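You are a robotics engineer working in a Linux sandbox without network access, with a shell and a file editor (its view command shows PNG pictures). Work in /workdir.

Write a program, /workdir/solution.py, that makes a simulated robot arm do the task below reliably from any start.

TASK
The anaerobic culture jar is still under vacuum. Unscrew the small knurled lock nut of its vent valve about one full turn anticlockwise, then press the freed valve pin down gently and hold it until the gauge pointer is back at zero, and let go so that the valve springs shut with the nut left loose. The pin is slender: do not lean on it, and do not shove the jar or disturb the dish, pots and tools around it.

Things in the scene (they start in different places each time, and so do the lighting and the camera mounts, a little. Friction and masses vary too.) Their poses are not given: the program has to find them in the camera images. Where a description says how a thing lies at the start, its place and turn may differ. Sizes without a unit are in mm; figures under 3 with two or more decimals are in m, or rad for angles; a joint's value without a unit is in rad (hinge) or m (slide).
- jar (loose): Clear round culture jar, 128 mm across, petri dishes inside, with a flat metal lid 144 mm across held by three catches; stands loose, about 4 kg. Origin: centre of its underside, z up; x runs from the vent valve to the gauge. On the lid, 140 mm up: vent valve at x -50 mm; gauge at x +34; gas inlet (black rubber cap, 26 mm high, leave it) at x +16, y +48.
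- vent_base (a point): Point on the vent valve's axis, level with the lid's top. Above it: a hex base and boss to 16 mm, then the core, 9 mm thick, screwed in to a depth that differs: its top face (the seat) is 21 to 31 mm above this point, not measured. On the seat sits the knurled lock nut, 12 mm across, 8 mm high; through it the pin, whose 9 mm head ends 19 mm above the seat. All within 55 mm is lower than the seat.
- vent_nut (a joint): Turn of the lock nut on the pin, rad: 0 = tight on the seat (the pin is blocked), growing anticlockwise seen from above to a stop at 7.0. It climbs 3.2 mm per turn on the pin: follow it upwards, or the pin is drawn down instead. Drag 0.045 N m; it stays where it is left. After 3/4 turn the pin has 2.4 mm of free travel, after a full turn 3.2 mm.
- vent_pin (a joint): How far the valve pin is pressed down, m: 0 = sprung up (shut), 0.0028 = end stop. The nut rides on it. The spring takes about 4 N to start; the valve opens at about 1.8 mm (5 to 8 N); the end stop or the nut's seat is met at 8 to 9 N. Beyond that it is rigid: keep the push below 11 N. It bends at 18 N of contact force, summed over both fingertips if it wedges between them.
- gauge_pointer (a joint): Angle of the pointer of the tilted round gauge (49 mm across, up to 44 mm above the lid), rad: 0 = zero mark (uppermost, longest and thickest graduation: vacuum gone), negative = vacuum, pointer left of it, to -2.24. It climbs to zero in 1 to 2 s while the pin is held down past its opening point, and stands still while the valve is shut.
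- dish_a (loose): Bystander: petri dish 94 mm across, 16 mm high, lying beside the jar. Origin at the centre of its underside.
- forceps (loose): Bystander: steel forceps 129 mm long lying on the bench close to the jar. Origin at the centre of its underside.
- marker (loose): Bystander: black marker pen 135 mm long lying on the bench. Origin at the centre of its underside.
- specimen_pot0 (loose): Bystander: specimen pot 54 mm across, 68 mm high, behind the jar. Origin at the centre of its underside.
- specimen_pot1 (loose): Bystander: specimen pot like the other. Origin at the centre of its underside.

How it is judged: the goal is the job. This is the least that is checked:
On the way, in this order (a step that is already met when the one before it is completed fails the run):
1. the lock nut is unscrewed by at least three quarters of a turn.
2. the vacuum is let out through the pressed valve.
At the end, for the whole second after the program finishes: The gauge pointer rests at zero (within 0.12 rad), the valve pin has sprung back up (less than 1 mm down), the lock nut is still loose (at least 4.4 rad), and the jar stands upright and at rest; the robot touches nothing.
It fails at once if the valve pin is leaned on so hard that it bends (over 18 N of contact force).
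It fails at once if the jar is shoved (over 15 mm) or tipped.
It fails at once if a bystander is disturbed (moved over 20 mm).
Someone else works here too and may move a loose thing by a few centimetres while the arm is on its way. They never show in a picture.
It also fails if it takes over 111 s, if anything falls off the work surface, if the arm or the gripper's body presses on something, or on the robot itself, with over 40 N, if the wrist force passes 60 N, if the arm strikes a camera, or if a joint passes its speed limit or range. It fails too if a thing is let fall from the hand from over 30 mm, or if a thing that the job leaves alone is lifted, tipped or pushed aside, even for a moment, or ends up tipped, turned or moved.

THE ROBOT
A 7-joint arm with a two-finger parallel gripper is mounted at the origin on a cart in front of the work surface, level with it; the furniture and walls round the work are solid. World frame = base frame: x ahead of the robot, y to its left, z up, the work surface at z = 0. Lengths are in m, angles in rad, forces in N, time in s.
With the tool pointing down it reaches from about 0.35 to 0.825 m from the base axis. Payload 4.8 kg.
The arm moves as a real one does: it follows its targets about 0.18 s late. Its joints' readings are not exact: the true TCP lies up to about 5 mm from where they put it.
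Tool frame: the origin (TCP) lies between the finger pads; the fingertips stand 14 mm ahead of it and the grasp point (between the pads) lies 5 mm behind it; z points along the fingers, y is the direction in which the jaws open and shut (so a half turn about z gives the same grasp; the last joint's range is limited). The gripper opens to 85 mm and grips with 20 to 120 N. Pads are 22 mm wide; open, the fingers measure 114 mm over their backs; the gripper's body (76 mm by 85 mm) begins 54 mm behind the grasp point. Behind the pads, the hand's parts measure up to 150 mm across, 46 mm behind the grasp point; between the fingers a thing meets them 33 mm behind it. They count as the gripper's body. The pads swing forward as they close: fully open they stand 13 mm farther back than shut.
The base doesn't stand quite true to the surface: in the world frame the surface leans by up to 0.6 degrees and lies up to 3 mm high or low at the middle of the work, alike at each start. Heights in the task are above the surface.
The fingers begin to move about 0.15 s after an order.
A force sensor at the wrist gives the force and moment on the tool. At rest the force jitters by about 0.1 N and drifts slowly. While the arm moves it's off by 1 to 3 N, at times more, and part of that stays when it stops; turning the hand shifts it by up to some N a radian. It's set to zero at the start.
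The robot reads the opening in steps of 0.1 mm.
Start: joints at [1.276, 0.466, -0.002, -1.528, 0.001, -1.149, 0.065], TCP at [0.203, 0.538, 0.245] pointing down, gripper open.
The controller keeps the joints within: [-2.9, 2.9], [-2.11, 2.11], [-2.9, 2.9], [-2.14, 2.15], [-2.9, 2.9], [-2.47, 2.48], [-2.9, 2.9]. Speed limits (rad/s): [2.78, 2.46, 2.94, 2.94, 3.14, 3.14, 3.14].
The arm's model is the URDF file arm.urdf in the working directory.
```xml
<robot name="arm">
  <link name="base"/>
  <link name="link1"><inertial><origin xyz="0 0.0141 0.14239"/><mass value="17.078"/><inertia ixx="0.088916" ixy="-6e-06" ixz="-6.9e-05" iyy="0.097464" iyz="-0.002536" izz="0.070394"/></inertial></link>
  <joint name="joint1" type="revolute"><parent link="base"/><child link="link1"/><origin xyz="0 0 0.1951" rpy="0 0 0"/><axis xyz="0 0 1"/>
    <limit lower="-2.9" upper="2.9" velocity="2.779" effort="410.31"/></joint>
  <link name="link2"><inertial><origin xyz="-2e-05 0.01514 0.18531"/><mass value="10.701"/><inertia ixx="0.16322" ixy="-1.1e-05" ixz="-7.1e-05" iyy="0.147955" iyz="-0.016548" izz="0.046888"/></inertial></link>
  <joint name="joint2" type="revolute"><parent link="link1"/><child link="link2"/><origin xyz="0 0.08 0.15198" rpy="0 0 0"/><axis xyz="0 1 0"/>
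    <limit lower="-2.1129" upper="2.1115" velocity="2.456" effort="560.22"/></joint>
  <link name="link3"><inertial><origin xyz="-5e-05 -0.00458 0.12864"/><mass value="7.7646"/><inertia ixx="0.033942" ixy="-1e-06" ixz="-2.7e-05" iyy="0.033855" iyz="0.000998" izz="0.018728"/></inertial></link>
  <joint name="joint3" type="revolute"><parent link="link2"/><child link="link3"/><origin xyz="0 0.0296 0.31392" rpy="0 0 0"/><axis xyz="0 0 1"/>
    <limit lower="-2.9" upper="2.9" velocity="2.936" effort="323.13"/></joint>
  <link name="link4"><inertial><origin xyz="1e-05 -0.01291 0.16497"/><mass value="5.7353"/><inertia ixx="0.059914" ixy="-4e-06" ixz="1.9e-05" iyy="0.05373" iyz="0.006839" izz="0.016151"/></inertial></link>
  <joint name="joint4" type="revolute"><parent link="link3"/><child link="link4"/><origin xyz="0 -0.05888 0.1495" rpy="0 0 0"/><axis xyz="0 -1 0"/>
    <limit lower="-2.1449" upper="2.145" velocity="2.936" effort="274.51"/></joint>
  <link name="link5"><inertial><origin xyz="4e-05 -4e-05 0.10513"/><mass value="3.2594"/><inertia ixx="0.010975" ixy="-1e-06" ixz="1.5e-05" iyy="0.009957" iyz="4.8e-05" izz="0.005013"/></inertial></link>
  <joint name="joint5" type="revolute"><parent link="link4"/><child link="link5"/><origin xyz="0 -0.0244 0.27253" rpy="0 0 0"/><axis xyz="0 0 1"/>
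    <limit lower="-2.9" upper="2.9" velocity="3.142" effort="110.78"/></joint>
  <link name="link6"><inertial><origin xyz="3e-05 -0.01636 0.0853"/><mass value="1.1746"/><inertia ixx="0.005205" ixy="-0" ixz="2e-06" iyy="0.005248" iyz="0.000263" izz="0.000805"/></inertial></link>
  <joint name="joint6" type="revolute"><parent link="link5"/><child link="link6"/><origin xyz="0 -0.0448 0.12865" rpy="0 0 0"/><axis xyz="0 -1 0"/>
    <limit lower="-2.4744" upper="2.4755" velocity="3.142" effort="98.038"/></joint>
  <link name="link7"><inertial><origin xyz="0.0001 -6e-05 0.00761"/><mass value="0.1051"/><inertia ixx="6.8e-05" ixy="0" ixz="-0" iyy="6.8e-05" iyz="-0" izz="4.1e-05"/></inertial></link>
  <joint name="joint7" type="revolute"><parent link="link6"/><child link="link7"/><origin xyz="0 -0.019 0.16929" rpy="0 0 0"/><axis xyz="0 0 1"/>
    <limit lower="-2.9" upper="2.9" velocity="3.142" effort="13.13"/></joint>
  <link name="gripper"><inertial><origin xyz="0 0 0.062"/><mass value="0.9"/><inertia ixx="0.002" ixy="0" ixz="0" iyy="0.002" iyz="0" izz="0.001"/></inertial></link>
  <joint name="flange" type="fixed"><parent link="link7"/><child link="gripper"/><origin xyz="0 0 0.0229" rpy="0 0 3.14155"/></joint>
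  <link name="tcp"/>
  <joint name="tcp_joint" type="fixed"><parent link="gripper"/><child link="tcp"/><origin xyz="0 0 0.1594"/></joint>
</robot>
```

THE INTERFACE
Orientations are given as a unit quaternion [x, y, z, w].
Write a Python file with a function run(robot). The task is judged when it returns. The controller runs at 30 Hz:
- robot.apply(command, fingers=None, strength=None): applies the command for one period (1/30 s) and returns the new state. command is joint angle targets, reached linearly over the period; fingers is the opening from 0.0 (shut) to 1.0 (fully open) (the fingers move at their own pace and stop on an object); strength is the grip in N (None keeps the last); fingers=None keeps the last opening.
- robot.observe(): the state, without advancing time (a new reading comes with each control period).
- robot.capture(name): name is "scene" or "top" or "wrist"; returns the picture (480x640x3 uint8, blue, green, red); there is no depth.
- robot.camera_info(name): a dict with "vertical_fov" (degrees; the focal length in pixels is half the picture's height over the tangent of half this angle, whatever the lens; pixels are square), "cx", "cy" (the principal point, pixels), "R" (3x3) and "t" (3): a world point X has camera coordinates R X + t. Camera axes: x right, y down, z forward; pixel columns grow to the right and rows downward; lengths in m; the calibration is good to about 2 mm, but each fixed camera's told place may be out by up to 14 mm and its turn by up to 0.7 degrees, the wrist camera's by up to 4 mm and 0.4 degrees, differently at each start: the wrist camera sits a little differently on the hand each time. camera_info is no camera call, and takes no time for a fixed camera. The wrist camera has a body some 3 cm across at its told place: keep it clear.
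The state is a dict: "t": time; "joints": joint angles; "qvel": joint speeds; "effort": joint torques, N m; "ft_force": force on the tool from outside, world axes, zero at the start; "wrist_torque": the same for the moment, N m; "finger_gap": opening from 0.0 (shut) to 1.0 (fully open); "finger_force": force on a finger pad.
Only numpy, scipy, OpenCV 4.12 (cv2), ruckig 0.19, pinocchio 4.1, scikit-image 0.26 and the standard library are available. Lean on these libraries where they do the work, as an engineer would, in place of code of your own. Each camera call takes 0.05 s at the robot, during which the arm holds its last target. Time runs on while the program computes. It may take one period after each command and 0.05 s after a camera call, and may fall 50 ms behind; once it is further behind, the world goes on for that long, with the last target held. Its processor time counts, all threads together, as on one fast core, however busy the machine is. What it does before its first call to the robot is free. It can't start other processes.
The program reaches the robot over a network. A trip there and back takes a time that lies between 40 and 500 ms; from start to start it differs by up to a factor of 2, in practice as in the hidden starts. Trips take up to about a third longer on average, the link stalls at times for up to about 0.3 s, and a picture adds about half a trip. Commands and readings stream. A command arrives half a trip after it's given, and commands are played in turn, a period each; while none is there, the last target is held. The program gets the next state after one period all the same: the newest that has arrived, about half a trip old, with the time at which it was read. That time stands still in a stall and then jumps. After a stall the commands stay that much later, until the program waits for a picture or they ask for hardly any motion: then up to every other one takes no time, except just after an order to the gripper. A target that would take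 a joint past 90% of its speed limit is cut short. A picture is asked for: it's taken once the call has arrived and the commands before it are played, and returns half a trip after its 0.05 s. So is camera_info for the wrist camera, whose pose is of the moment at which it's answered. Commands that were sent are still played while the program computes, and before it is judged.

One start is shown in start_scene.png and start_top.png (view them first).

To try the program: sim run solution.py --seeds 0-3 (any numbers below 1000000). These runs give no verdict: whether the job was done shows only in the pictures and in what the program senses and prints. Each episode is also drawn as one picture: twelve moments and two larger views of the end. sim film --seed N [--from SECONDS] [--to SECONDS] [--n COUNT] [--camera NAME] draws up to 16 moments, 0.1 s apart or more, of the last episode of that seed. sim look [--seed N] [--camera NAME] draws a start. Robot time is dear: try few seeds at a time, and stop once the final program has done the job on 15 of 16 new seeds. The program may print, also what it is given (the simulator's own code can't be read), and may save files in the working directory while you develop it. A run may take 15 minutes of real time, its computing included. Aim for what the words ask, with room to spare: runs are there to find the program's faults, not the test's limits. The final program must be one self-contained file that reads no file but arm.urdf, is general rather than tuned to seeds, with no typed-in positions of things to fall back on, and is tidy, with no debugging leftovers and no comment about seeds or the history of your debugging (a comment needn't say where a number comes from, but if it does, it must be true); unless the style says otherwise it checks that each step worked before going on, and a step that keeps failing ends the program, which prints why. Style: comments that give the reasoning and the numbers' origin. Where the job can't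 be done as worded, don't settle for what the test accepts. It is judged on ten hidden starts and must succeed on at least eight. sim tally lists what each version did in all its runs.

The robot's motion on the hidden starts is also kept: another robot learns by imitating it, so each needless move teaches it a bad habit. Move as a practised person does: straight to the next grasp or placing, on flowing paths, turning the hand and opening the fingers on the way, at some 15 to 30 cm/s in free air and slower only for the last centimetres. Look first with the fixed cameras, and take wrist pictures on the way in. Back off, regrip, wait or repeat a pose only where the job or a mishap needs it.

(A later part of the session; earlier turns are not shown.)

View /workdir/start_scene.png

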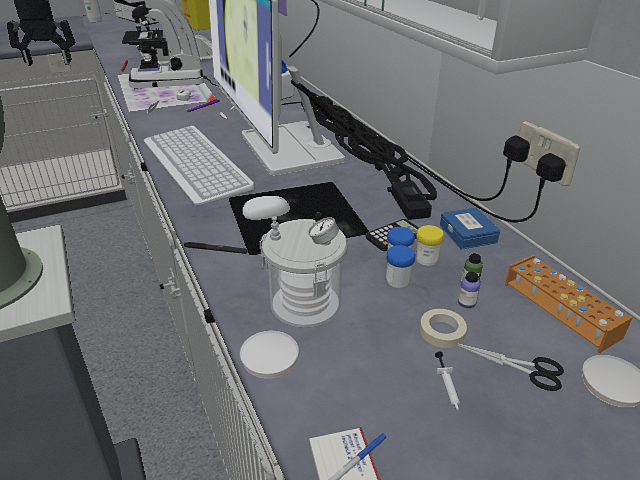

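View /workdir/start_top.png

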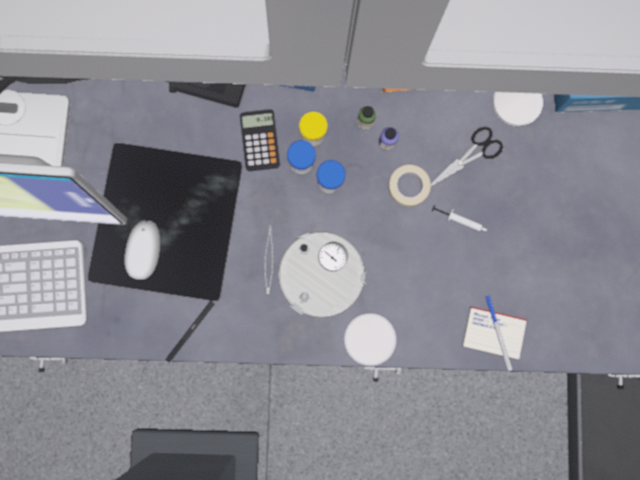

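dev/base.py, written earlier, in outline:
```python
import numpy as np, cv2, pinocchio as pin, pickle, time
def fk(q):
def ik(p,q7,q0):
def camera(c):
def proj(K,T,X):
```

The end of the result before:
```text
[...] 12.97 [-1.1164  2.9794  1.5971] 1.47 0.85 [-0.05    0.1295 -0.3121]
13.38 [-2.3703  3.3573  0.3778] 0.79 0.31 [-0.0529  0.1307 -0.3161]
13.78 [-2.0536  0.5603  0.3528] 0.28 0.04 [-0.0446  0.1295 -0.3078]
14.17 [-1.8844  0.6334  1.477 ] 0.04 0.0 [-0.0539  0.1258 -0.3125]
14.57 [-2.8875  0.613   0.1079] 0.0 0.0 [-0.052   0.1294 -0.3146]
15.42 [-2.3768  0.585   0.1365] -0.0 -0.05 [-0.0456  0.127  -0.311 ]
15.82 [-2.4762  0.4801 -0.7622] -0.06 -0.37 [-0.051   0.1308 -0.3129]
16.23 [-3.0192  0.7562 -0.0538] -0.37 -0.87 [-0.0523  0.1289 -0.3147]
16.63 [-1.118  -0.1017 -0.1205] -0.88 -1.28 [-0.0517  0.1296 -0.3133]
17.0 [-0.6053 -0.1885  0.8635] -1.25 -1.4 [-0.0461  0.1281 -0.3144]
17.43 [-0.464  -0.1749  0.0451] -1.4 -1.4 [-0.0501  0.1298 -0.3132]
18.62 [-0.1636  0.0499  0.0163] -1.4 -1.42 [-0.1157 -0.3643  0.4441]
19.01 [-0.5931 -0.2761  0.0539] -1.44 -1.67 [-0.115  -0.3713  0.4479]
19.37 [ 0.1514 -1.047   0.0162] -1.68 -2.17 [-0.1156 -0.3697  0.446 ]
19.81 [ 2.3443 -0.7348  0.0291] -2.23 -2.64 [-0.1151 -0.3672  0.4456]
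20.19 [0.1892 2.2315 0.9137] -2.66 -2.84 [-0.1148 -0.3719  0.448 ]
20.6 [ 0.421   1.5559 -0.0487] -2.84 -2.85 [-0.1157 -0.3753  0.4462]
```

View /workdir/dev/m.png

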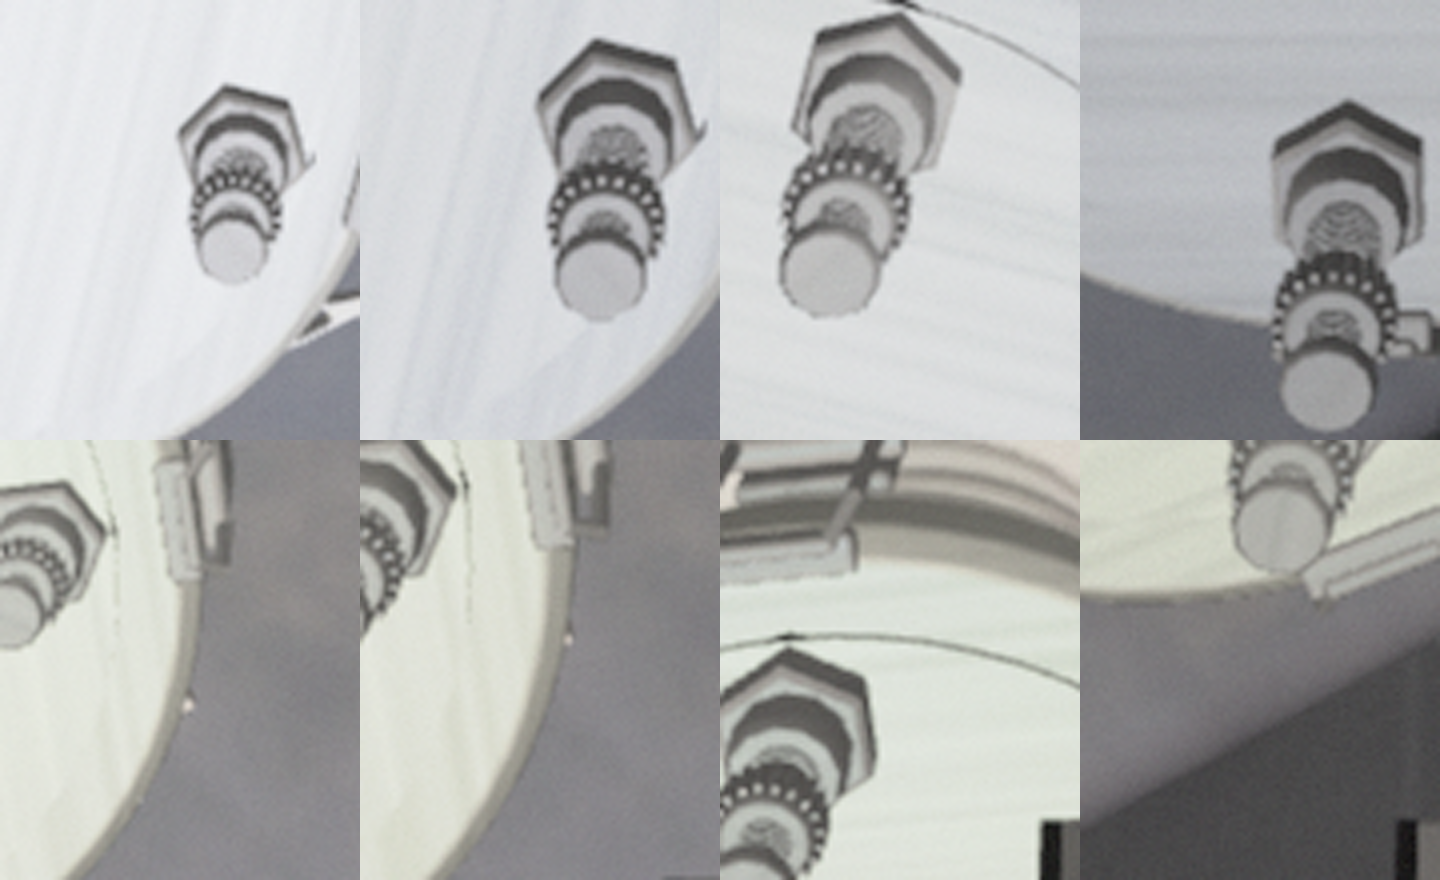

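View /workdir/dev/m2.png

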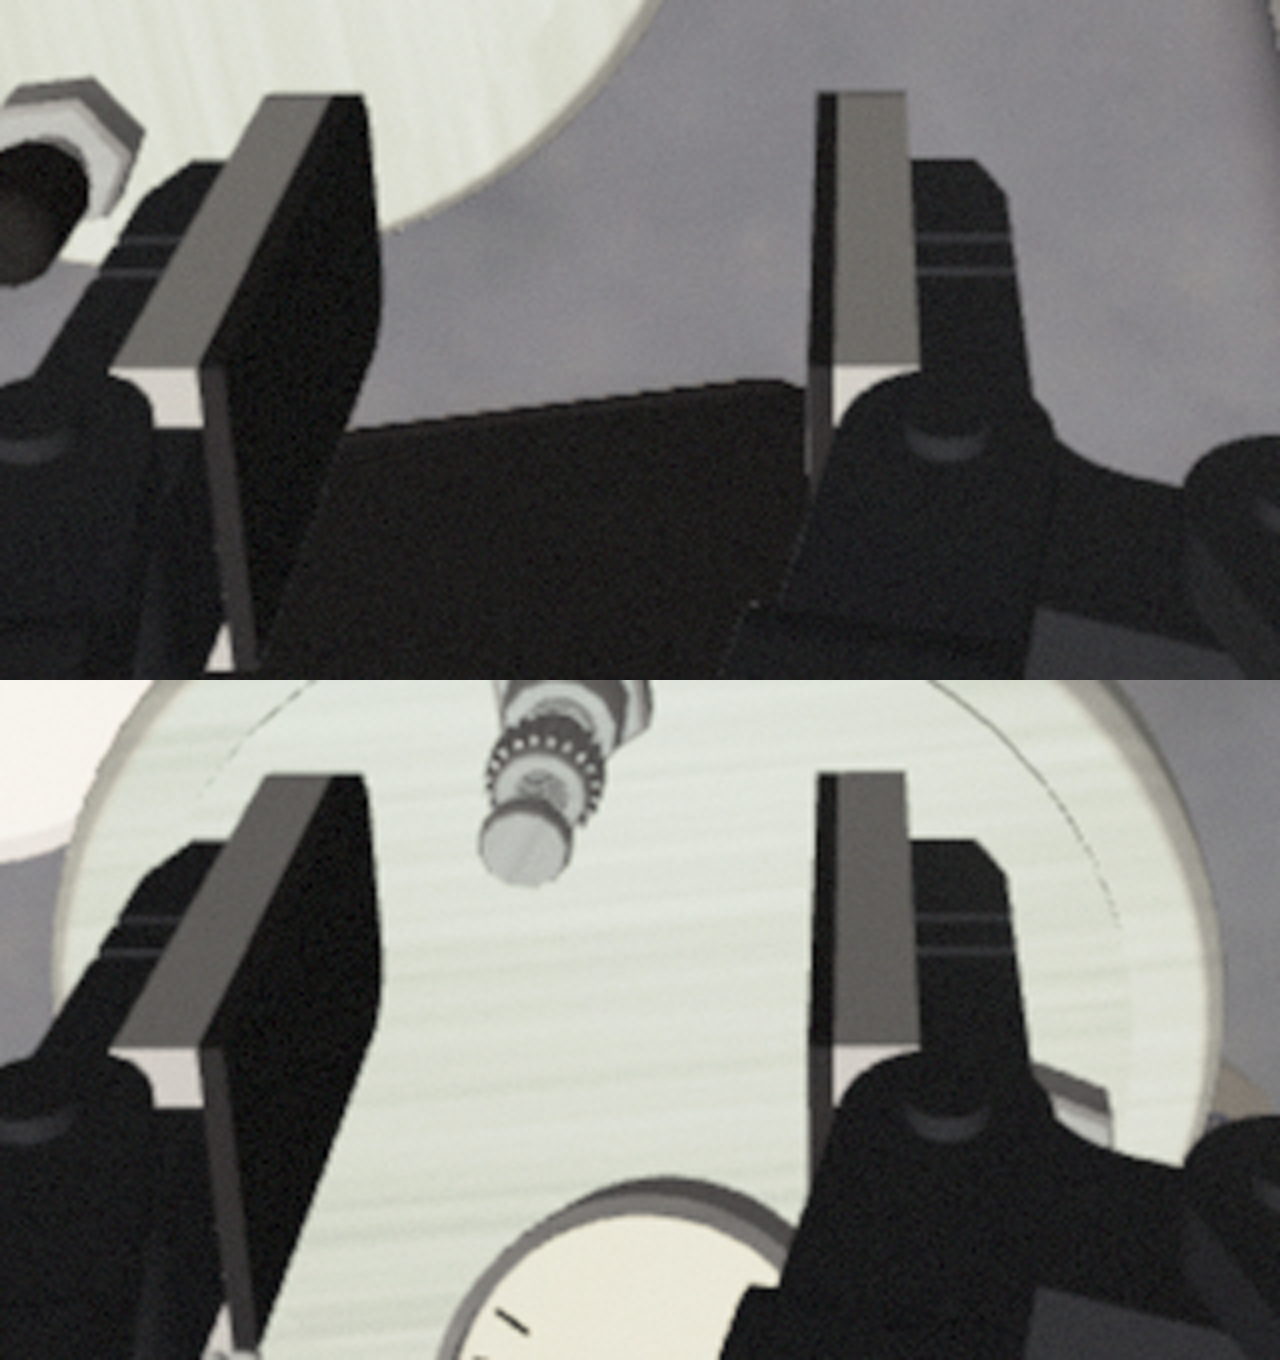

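```bash
cd /workdir; cat > dev/t3.py <<'E'
import sys; sys.path.insert(0,'dev')
from base import *
import glob
from scipy.ndimage import map_coordinates,gaussian_filter1d
L=pickle.load(open('dev/c_2876.pkl','rb'))[0]
im={l['tag']:l['im'].mean(2) for l in L}
def line(g,a,b):
    a=np.array(a,float);b=np.array(b,float);d=(b-a)/np.linalg.norm(b-a);n=np.array([-d[1],d[0]]);o=[]
    T=np.linspace(.05,.95,12);S=np.arange(-6,6,.1)
    for t in T:
        P=a+(b-a)*t+S[:,None,None]*n+np.arange(-8,9)[None,:,None]*d
        p=map_coordinates(g,[P[...,1],P[...,0]],order=1,mode='nearest').mean(1); o.append(S[np.abs(gaussian_filter1d(p,8,order=1)).argmax()])
    o=np.array(o);print(o-np.polyval(np.polyfit(T,o,1),T))
line(im['c'],(0,65),(345,0)); line(im['a'],(416,0),(455,350)); line(im['f'],(0,245),(232,0));line(im['c'],(509,170),(487,440));line(im['b'],(435,0),(478,450))
I=[l['im'] for l in pickle.load(open('dev/c_3114.pkl','rb'))[0] if l['tag'] in ('a','b','c','d','e','s')]
cv2.imwrite('dev/m.png',np.vstack([np.hstack(I[i*2:i*2+2]) for i in range(3)]))
l=[l for l in L if l['tag']=='d'][0]
cv2.imwrite('dev/m2.png',cv2.resize(l['im'][:200,110:470],None,fx=4,fy=4,interpolation=cv2.INTER_CUBIC))
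E
python3 dev/t3.py
```

View /workdir/dev/m.png

View /workdir/dev/m2.png

```text
[-0.0962 -0.0423  0.0115  0.0654  0.1192 -0.0269  0.0269  0.0808 -0.0654 -0.0115 -0.0577 -0.0038]
[ 0.0372  0.0319  0.0267 -0.1786  0.0162  0.111  -0.0943  0.0005 -0.0048  0.09   -0.0153 -0.0205]
[ 0.1551 -0.0064 -0.0679 -0.0295  0.009  -0.0526 -0.1141 -0.0756  0.0628  0.1013 -0.0603  0.0782]
[-0.0718  0.0488  0.0695 -0.0099  0.0107  0.0314 -0.048  -0.0274 -0.0068 -0.0861  0.0345  0.0551]
[ 0.0346  0.001  -0.0325 -0.0661  0.0003 -0.0332  0.1332 -0.0003 -0.0339  0.0325 -0.001  -0.0346]
```

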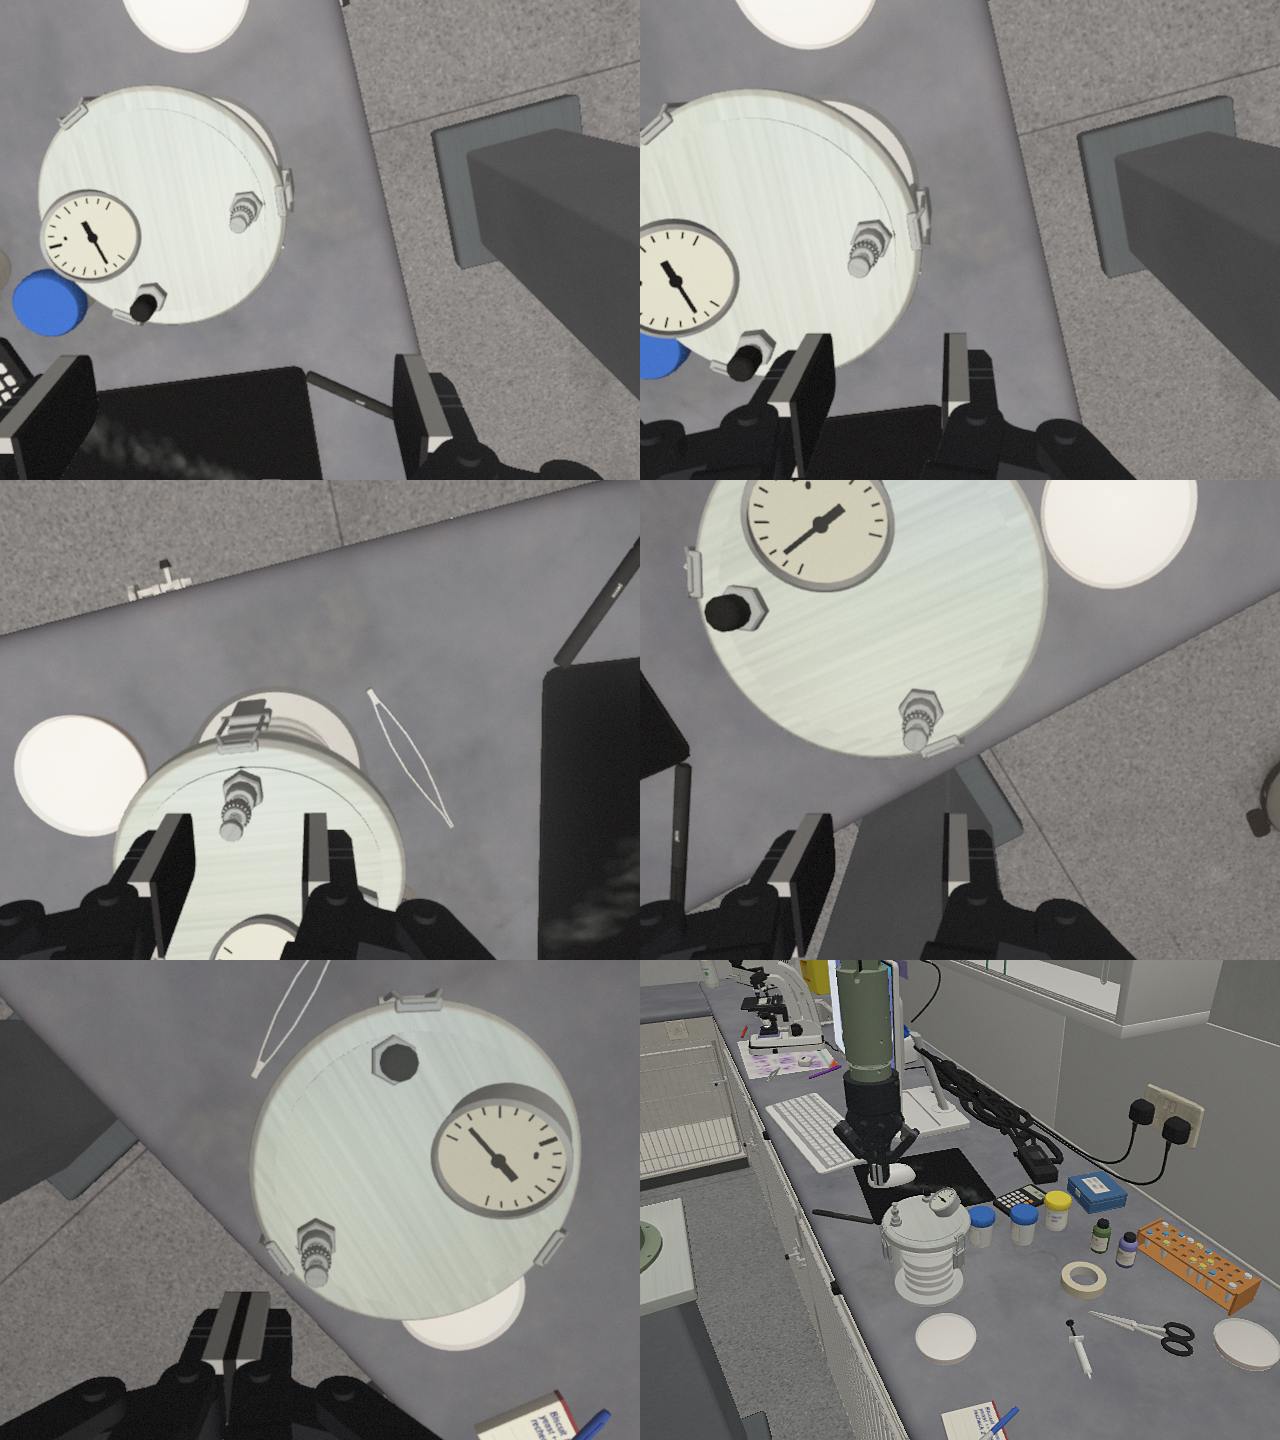

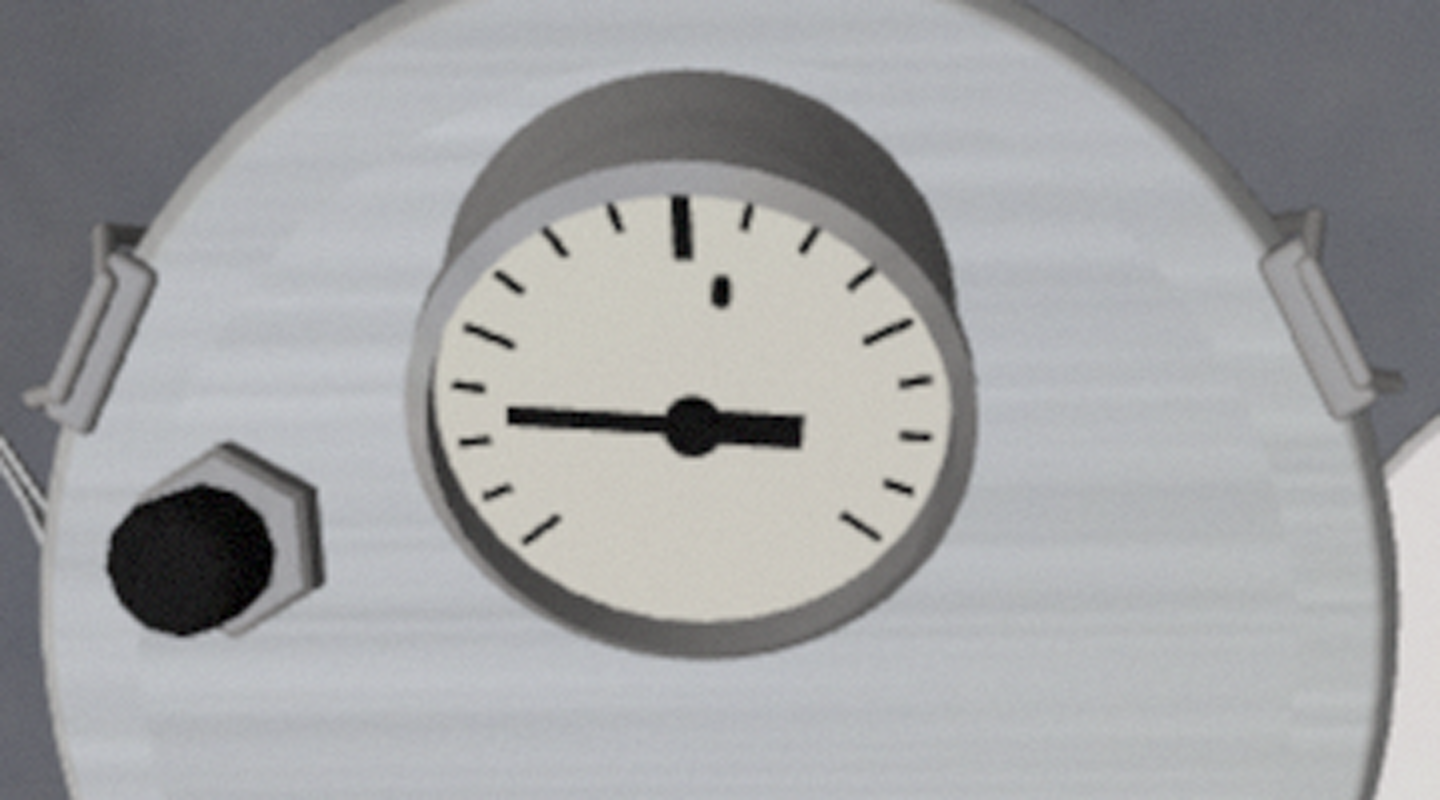

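```bash
cd /workdir; cat > dev/cal.py <<'E'
import sys; sys.path.insert(0,'dev')
from base import *
import glob
from scipy.optimize import least_squares
from scipy.spatial.transform import Rotation as Rot
# rough bundle from clicked points (head centre, dial hub, pad corners)
f=sorted(glob.glob('dev/c_*.pkl'))
head=[dict(a=(293,240),b=(287.5,291),c=(250,306),d=(287,333),f=(246,314)),dict(a=(239,224),b=(218.5,267),c=(231,352),d=(275,260),e=(316,316))]
hub=[dict(a=(145.5,194),b=(101,227),c=(212,446),d=(283,106),e=(461.5,285)),dict(a=(92,237),b=(35.5,281),d=(180.5,44),e=(498,201))]
pc=(np.array([(265,95),(331,95),(110,368),(199,367),(837,92),(905,92),(833,365),(919,365)])+.5)/4-.5+[100,310]
for k in (0,1):
    L={l['tag']:l for l in pickle.load(open(f[k],'rb'))[0]}
    K,T=camera(L['a']['c']); H=np.linalg.inv(fk(L['a']['s']['joints']))@T
    def HE(p):
        h=H.copy(); h[:3,3]+=p[:3]*1e-3; h[:3,:3]=Rot.from_rotvec(p[3:6]*1e-3).as_matrix()@h[:3,:3]; return h
    def res(p):
        h=HE(p); r=[p[:3]/3,p[3:6]/4]
        for d,X in((head[k],p[6:9]),(hub[k],p[9:12])):
            for t,u in d.items(): r.append((proj(K,fk(L[t]['s']['joints'])@h,X*1e-3)-u)*2)
        return np.concatenate(r)
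    o=least_squares(res,np.r_[np.zeros(6),460,-300,185,540,-300,175]); print(o.x,o.fun[6:]/2, np.linalg.norm(o.x[6:8]-o.x[9:11]))
    if k==1:
        h=HE(o.x); d=(np.c_[pc,np.ones(8)]@np.linalg.inv(K).T)@h[:3,:3].T
        print((h[:3,3]+d*((.011-h[0,3])/d[:,:1]))*1e3)
E
python3 dev/cal.py; sim film --seed 2 --from 0 --to 6 --n 12 --camera top
```

```text
[   1.1539   -0.8433    0.2178    0.665    -2.9149    0.0162  498.223  -291.7648  188.1147  567.8022 -324.7383  171.3031] [-0.484   1.039  -0.2814 -0.9814  1.3905 -0.2219 -0.007   0.0189 -1.3061  0.4186  0.4257 -0.6767 -0.3291 -0.2482  0.753   0.4771  0.0198  0.1926
 -0.1444  0.0395] 76.99691777151332
[   0.7123    1.6611   -0.0107   -4.5006   -1.9121   -0.2372  474.502  -326.484   179.3802  551.7883 -337.0107  170.514 ] [-0.6647  0.3617  0.1018 -0.0141  0.1908 -0.3876  0.0313 -0.2803 -0.1616  0.4576  0.6058  0.1015 -0.2193 -0.2781 -0.176   0.1265  0.3139 -0.0145] 77.99994055053948
[[ 11.     -23.6068   7.4218]
 [ 11.     -18.7734   7.3989]
 [ 11.     -23.8905 -25.5138]
 [ 11.     -18.7349 -25.4415]
 [ 11.      18.274    7.6794]
 [ 11.      23.2662   7.6557]
 [ 11.      18.2133 -25.4194]
 [ 11.      23.2321 -25.4425]]
picture: /workdir/pics/part_0_2.png
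```

View /workdir/pics/part_0_2.png

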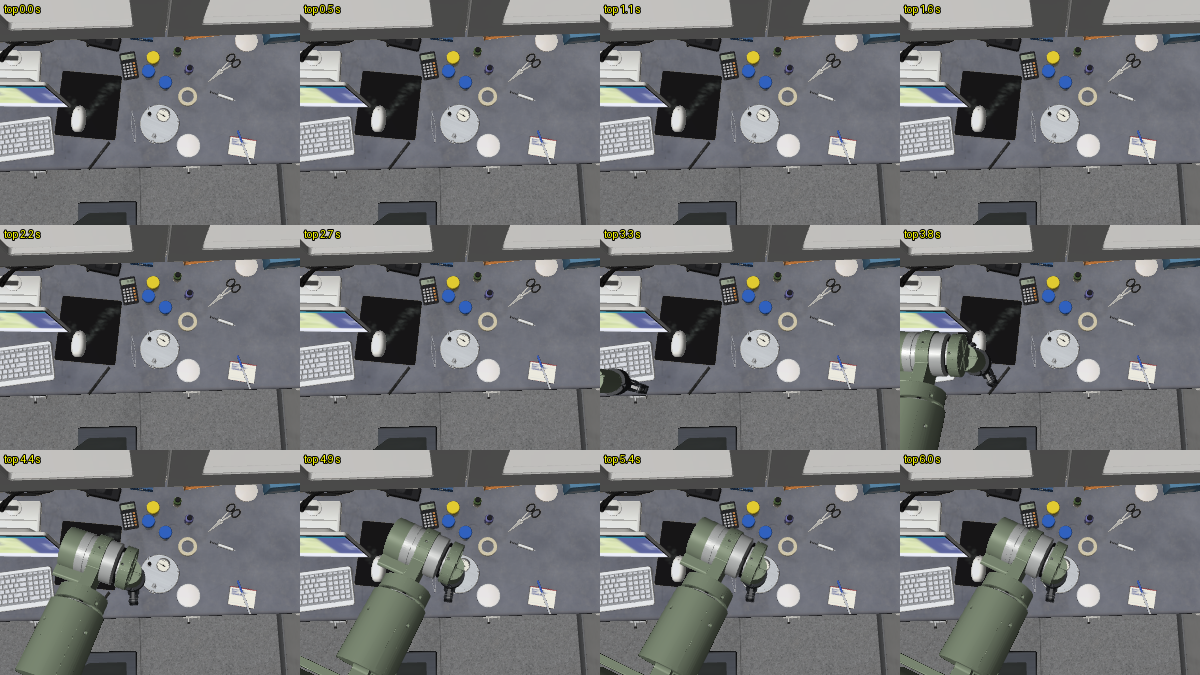

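```bash
cd /workdir; cat > dev/cal2.py <<'E'
import sys; sys.path.insert(0,'dev')
from base import *
import glob
from scipy.optimize import least_squares
from scipy.spatial.transform import Rotation as Rot
from scipy.ndimage import map_coordinates
f=sorted(glob.glob('dev/c_*.pkl'))
S=[{l['tag']:l for l in pickle.load(open(x,'rb'))[0]} for x in f]
K,T=camera(S[0]['a']['c']); H=np.linalg.inv(fk(S[0]['a']['s']['joints']))@T
dims=dict(rb=6.8,zb0=7.,rn=5.2,rh=4.3,rh2=4.5,rl=71.5,zl=-1.,px=11.,ys=18.5,yo=23.4,zt=12.5,zk=-20.5,yi=17.,px2=-11.)
names=list(dims)
def HE(p):
    h=H.copy(); h[:3,3]+=p[:3]*1e-3; h[:3,:3]=Rot.from_rotvec(p[3:6]*1e-3).as_matrix()@h[:3,:3]; return h
def model(p,d,l):
    # p: he6, head xyz, seat, yaw, tilt2
    Tt=fk(l['s']['joints']); C=Tt@HE(p); out=[]
    Rj=Rot.from_rotvec([p[11]*1e-3,p[12]*1e-3,0]).as_matrix(); base=p[6:9]-Rj[:,2]*(p[9]+19); s=p[9]
    def arc(c,r,z,a0,a1,n,pol):
        v=C[:2,3]*1e3-c[:2]; a=np.arctan2(v[1],v[0])+np.radians(np.linspace(a0,a1,n))
        e=np.c_[np.cos(a),np.sin(a),0*a]@Rj.T; X=c+r*e+z*Rj[:,2]; t=np.c_[-np.sin(a),np.cos(a),0*a]
        out.append((X*1e-3,t,e,pol))
    arc(base,d['rb'],16,-65,65,12,-1); arc(base,d['rb'],d['zb0'],-50,50,10,1)
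    arc(base,d['rn'],s+8,-70,70,12,-1); arc(base,d['rh'],s+19,-65,65,12,-1); arc(base,d['rh2'],s+18.7,85,275,14,0)
    lid=base+Rj@[50*np.cos(p[10]),50*np.sin(p[10]),0]
    arc(lid,d['rl'],d['zl'],70,290,50,-1)
    def seg(a,b,n,o,pol):
        X=np.linspace(a,b,n)*1e-3@Tt[:3,:3].T+Tt[:3,3]; t=np.tile(Tt[:3,:3]@(np.array(b)-a)/np.linalg.norm(np.array(b)-a),(n,1)); out.append((X,t,np.tile(Tt[:3,:3]@o,(n,1)),pol))
    if abs(l['s']['finger_gap']-.4)<.01:
        for g in(-1,1):
            x=d['px']
            seg([x,g*d['ys'],d['zt']-2],[x,g*d['ys'],d['zk']+2],12,[0,g,0],1)
            seg([x,g*d['yo'],d['zt']-12],[x,g*d['yo'],d['zk']+2],8,[0,g,0],-1)
            seg([x,g*(d['ys']+.8),d['zt']],[x,g*(d['yo']-.8),d['zt']],5,[0,0,1],0)
            seg([x,g*(d['ys']+.8),d['zk']],[x,g*(d['yo']-1.5),d['zk']],5,[0,0,-1],1)
        seg([8,-d['yi'],d['zt']],[-8,-d['yi'],d['zt']],6,[0,1,0],1)
        seg([d['px2'],-d['yi'],d['zt']-4],[d['px2'],-d['yi'],d['zt']-20],6,[0,1,0],1)
        seg([x,d['yi'],d['zt']-2],[x,d['yi'],d['zk']+2],6,[0,-1,0],1)
    X,t,o=[np.vstack([q[i] for q in out]) for i in range(3)]; pol=np.concatenate([[q[3]]*len(q[0]) for q in out]); grp=np.concatenate([[i]*len(q[0]) for i,q in enumerate(out)])
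    u=proj(K,C,X); tt=proj(K,C,X+1e-4*t)-u; n=np.c_[tt[:,1],-tt[:,0]]; n/=np.linalg.norm(n,axis=1)[:,None]; n*=np.sign(((proj(K,C,X+1e-4*o)-u)*n).sum(1))[:,None]
    return u,n,pol,grp
def search(g,u,n,pol,R):
    s=np.arange(-R-.5,R+.51,.125); P=u[:,None]+s[None,:,None]*n[:,None]
    v=map_coordinates(g,[P[...,1],P[...,0]],order=1,cval=np.nan); d=v[:,8:]-v[:,:-8]; d=np.where(pol[:,None]==0,abs(d),d*pol[:,None]); d=np.nan_to_num(d)
    i=d.argmax(1); m=d.max(1); w=np.clip(d-.7*m[:,None],0,None)*(abs(np.arange(d.shape[1])-i[:,None])<10); o=(w@s[4:-4])/(w.sum(1)+1e-9)
    return u+o[:,None]*n,(m>5)&(i>0)&(i<d.shape[1]-1)
P=[np.array([1.15,-.84,4,.6,-2.9,0,498.2,-291.8,184.3,28,np.arctan2(-33,69.6),0,0]),np.array([.71,1.66,5,-4.5,-1.9,0,474.5,-326.5,174.4,22,np.arctan2(-10.5,77.3),0,0])]
V=[(0,'a'),(0,'b'),(0,'c'),(0,'d'),(0,'f'),(1,'a'),(1,'b'),(1,'c'),(1,'d'),(1,'e')]
G={v:cv2.GaussianBlur(S[v[0]][v[1]]['im'].mean(2),(0,0),.6) for v in V}
x=np.r_[P[0],P[1],list(dims.values())]; x0=x.copy()
sig=np.r_[[3,3,3,4,4,4,99,99,99,99,1,8,8]*2,[1,3,1,.5,.2,.2,.3,.01,2,2,.01,5,2,3]]; x0[:6]=0;x0[13:19]=0
un=lambda x:([x[:13],x[13:26]],dict(zip(names,x[26:])))
for R in(6,4,3,2,2,1.5,1.5):
    P,d=un(x); obs=[]
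    for k,t in V:
        u,n,pol,grp=model(P[k],d,S[k][t]); e,ok=search(G[k,t],u,n,pol,R); obs.append((e,n,ok,grp))
    def res(x):
        P,d=un(x); return np.concatenate([(((model(P[k],d,S[k][t])[0]-e)*n).sum(1)*ok)/.4 for (k,t),(e,n,ok,_) in zip(V,obs)]+[(x-x0)/sig])
    o=least_squares(res,x,loss='cauchy',x_scale=sig.clip(0,1),max_nfev=8); x=o.x
P,d=un(x); print(P[0],P[1],{k:round(v,2) for k,v in d.items()},sep='\n')
tiles=[]
for (k,t),(e,n,ok,grp) in zip(V,obs):
    u=model(P[k],d,S[k][t])[0]; r=((u-e)*n).sum(1); print(k,t,np.array([np.median(r[(grp==g)&ok]) if ((grp==g)&ok).any() else 9 for g in range(grp.max()+1)]).round(1))
    im=cv2.resize(S[k][t]['im'],None,fx=4,fy=4,interpolation=cv2.INTER_CUBIC)
    for a,b in zip(u,ok): cv2.circle(im,tuple(((a+.5)*4).astype(int)),2,(0,0,255) if b else (255,0,0),-1)
    c=(u[24:36].mean(0)*4).astype(int); tiles.append(im[c[1]-200:c[1]+160,c[0]-140:c[0]+140])
    if (k,t)==(1,'c'): cv2.imwrite('dev/m2.png',im[900:,300:1700])
cv2.imwrite('dev/m.png',np.vstack([np.hstack(tiles[:5]),np.hstack(tiles[5:])]))
E
python3 dev/cal2.py
```

View /workdir/dev/m.png

View /workdir/dev/m2.png

```text
[   2.1252   -0.6989    3.4641    2.4977   -1.2872   -3.8028  498.2437 -291.3429  183.2049   30.1754   -0.4343   -5.6173   -2.3088]
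[   0.4855    2.2169    4.486    -3.5156   -0.1979    1.7809  474.4661 -326.6031  174.7575   21.2598   -0.1579   -3.8109  -11.8375]
{'rb': np.float64(5.98), 'zb0': np.float64(6.64), 'rn': np.float64(4.27), 'rh': np.float64(3.86), 'rh2': np.float64(4.52), 'rl': np.float64(70.77), 'zl': np.float64(-2.06), 'px': np.float64(11.0), 'ys': np.float64(18.54), 'yo': np.float64(23.61), 'zt': np.float64(12.5), 'zk': np.float64(-20.94), 'yi': np.float64(17.06), 'px2': np.float64(-10.83)}
0 a [-0.1 -0.1 -0.1 -0.1 -0.  -0. ]
0 b [ 0.1 -0.  -0.1 -0.1  0.1 -0.  -0.  -0.  -0.1 -0.1  0.  -0.   0.1  0.2  9.   0.6  0.1]
0 c [-0.   0.1  0.1  0.   0.4  0.2 -0.  -0.  -0.1 -0.1 -0.   0.   0.2  0.   9.   0.1  0.1]
0 d [ 0.   0.2  0.4  0.6  0.3  0.  -0.  -0.1 -0.2 -0.1 -0.  -0.  -0.1  0.   9.   0.1 -0.1]
0 f [-0.2 -0.  -0.1 -0.3  0.1 -0.4  0.  -0.  -0.1 -0.1  0.   0.   0.1 -0.1  9.  -0.1  0.1]
1 a [ 0.  -0.3  0.2  0.3 -0.2 -0.1]
1 b [ 0.  -0.1  0.1  0.1 -0.1  0.  -0.  -0.   0.   0.  -0.   0.  -0.2 -0.1  9.   0.4 -0. ]
1 c [-0.5 -0.1 -0.2 -0.1  0.3  0.7 -0.   0.   0.2  0.  -0.   0.1  0.1 -0.1  9.  -0.1  0. ]
1 d [ 0.2 -0.1 -0.1 -0.2 -0.  -0.  -0.  -0.1 -0.3  0.  -0.   0.1  1.1 -0.1  9.  -0.1 -0.1]
1 e [ 0.1  0.2  0.1  0.1 -0.1  0.1]
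```

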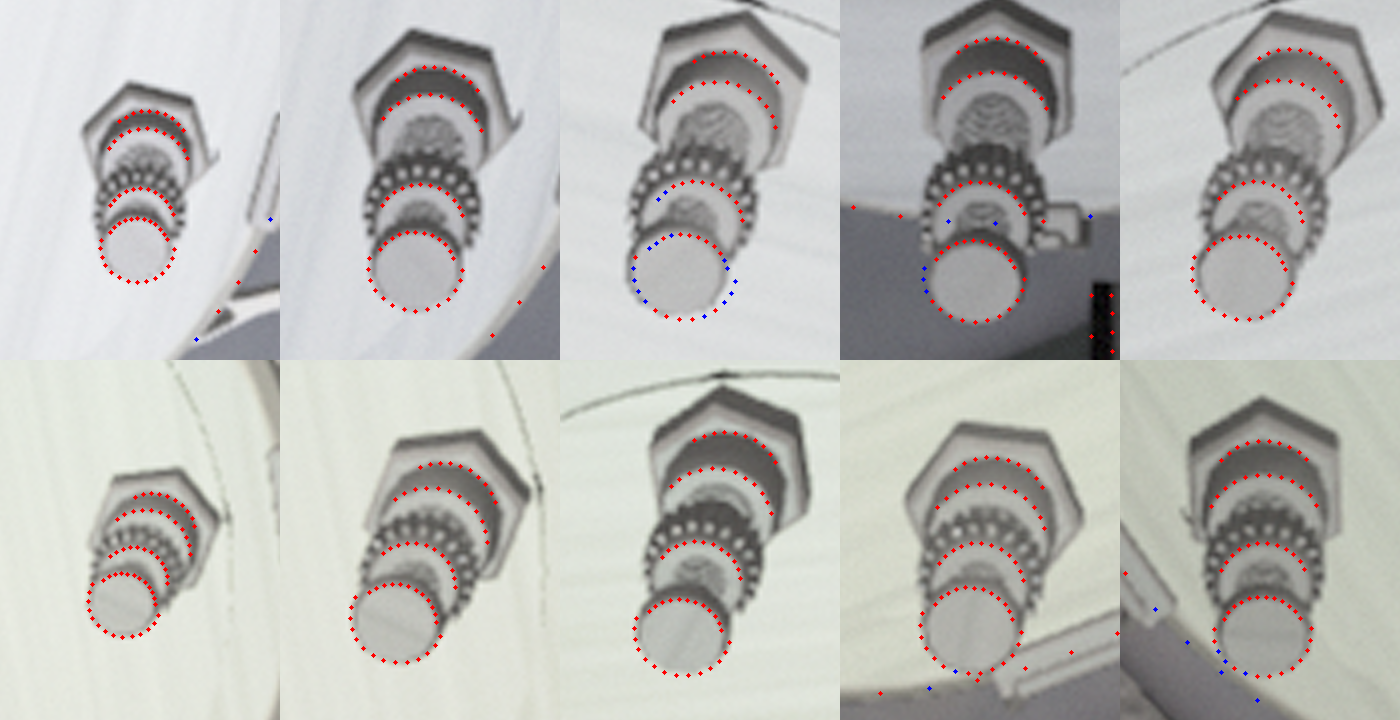

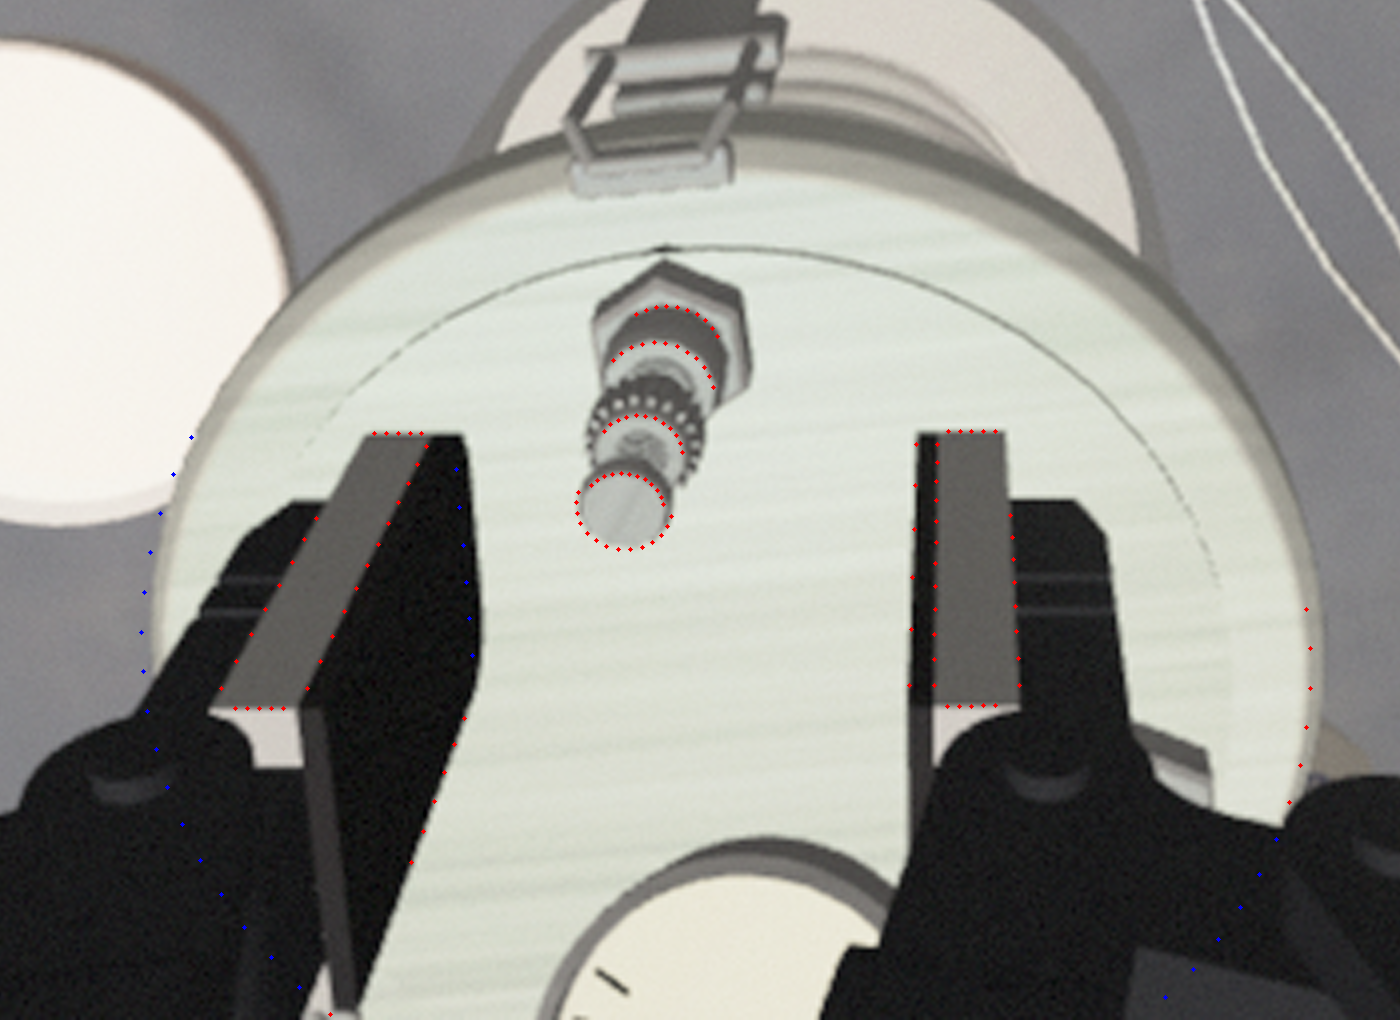

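```bash
cd /workdir; python3 - <<'E'
s=open('dev/cal2.py').read()
s=s.replace("zt=12.5,zk=-20.5,yi=17.,px2=-11.)","zt=8.5,zk=-25.,yi=17.,px2=-11.,ztip=12.5)").replace("rb=6.8,zb0=7.,rn=5.2,rh=4.3","rb=6.,zb0=6.6,rn=4.3,rh=3.9")
s=s.replace("seg([8,-d['yi'],d['zt']],[-8,-d['yi'],d['zt']]","seg([5,-d['yi'],d['ztip']],[-5,-d['yi'],d['ztip']]").replace("5,2,3]]","5,2,3,3],[.5,.5,.5,8]*10]")
s=s.replace("[1.15,-.84,4,.6,-2.9,0,498.2,-291.8,184.3,28,","[2,-.7,0,.6,-2,0,498.2,-291.4,187.2,30,").replace("[.71,1.66,5,-4.5,-1.9,0,474.5,-326.5,174.4,22","[.5,2,.5,-4,-1,0,474.5,-326.5,178.7,21.3")
s=s.replace("def model(p,d,l):","def model(p,d,l,w):").replace("Tt=fk(l['s']['joints']);","Tt=fk(l['s']['joints']+np.r_[np.zeros(6),w[3]*1e-3]); Tt[:3,3]+=w[:3]*1e-3;")
s=s.replace("S[k][t])","S[k][t],x[-40:].reshape(10,4)[V.index((k,t))])").replace("list(dims.values())]","list(dims.values()),np.zeros(40)]")
s=s.replace("print(k,t,","print(k,t,x[-40:].reshape(10,4)[V.index((k,t))].round(2),").replace("(6,4,3,2,2,1.5,1.5)","(6,4,4,3,3,2,1.5)")
open('dev/cal3.py','w').write(s)
E
time python3 dev/cal3.py
```

```text
[   2.6506   -0.4155   -1.1088    3.6152   -2.5225   -3.0883  498.16   -291.1483  186.6576   30.3442   -0.4211   -5.7698   -7.729 ]
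[   0.9691    2.564    -0.1178   -1.9612   -1.0521    2.3925  474.3374 -327.128   180.3228   21.15     -0.1621   -0.6781   -9.8171]
{'rb': np.float64(6.01), 'zb0': np.float64(6.61), 'rn': np.float64(4.31), 'rh': np.float64(3.87), 'rh2': np.float64(4.54), 'rl': np.float64(70.56), 'zl': np.float64(-2.08), 'px': np.float64(11.0), 'ys': np.float64(18.64), 'yo': np.float64(23.74), 'zt': np.float64(8.5), 'zk': np.float64(-25.05), 'yi': np.float64(17.16), 'px2': np.float64(-10.91), 'ztip': np.float64(12.22)}
0 a [-0.37 -0.1   0.7   2.15] [-0.  -0.1 -0.1  0.  -0.1  0. ]
0 b [-0.11 -0.19  0.37  1.35] [ 0.1 -0.1 -0.  -0.  -0.1  0.  -0.   0.  -0.  -0.  -0.   0.   0.1  0.2  0.   0.6  0.1]
0 c [ 0.39  0.82 -0.67  0.53] [ 0.1 -0.  -0.  -0.  -0.1  0.  -0.   0.  -0.1 -0.1 -0.   0.   0.2  0.   0.   0.1  0.1]
0 d [ 0.45  0.07 -0.   -0.29] [-0.   0.2  0.1  0.2  0.6 -0.   0.  -0.  -0.1 -0.1 -0.  -0.  -0.1  0.  -0.   0.1 -0. ]
0 f [ -0.16  -0.02  -0.93 -12.57] [ 0.1 -0.1 -0.1 -0.1 -0.1 -0.1  0.   0.  -0.1 -0.1  0.   0.   0.1 -0.1 -0.  -0.1  0.1]
1 a [-0.05  0.22 -0.92 -2.38] [ 0.  -0.3  0.   0.1  0.  -0. ]
1 b [ 0.28  0.11 -0.61 -3.52] [ 0.1 -0.1  0.  -0.   0.2 -0.   0.  -0.   0.  -0.  -0.  -0.  -0.2 -0.  -0.   0.3 -0.1]
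1 c [-0.13 -0.44  1.65  0.24] [-0.2  0.1  0.1  0.1  0.1  0.  -0.   0.   0.1 -0.  -0.   0.   0.1 -0.   0.  -0.1 -0. ]
1 d [-0.49 -0.04  0.2   4.73] [ 0.2 -0.2  0.  -0.1 -0.   0.1  0.  -0.  -0.3 -0.  -0.  -0.   1.  -0.  -0.  -0.1 -0.1]
1 e [ 0.27 -0.01  1.15 37.55] [ 0.   0.1 -0.  -0.1 -0.  -0. ]

real	0m23.779s
user	0m30.654s
sys	0m0.458s
```

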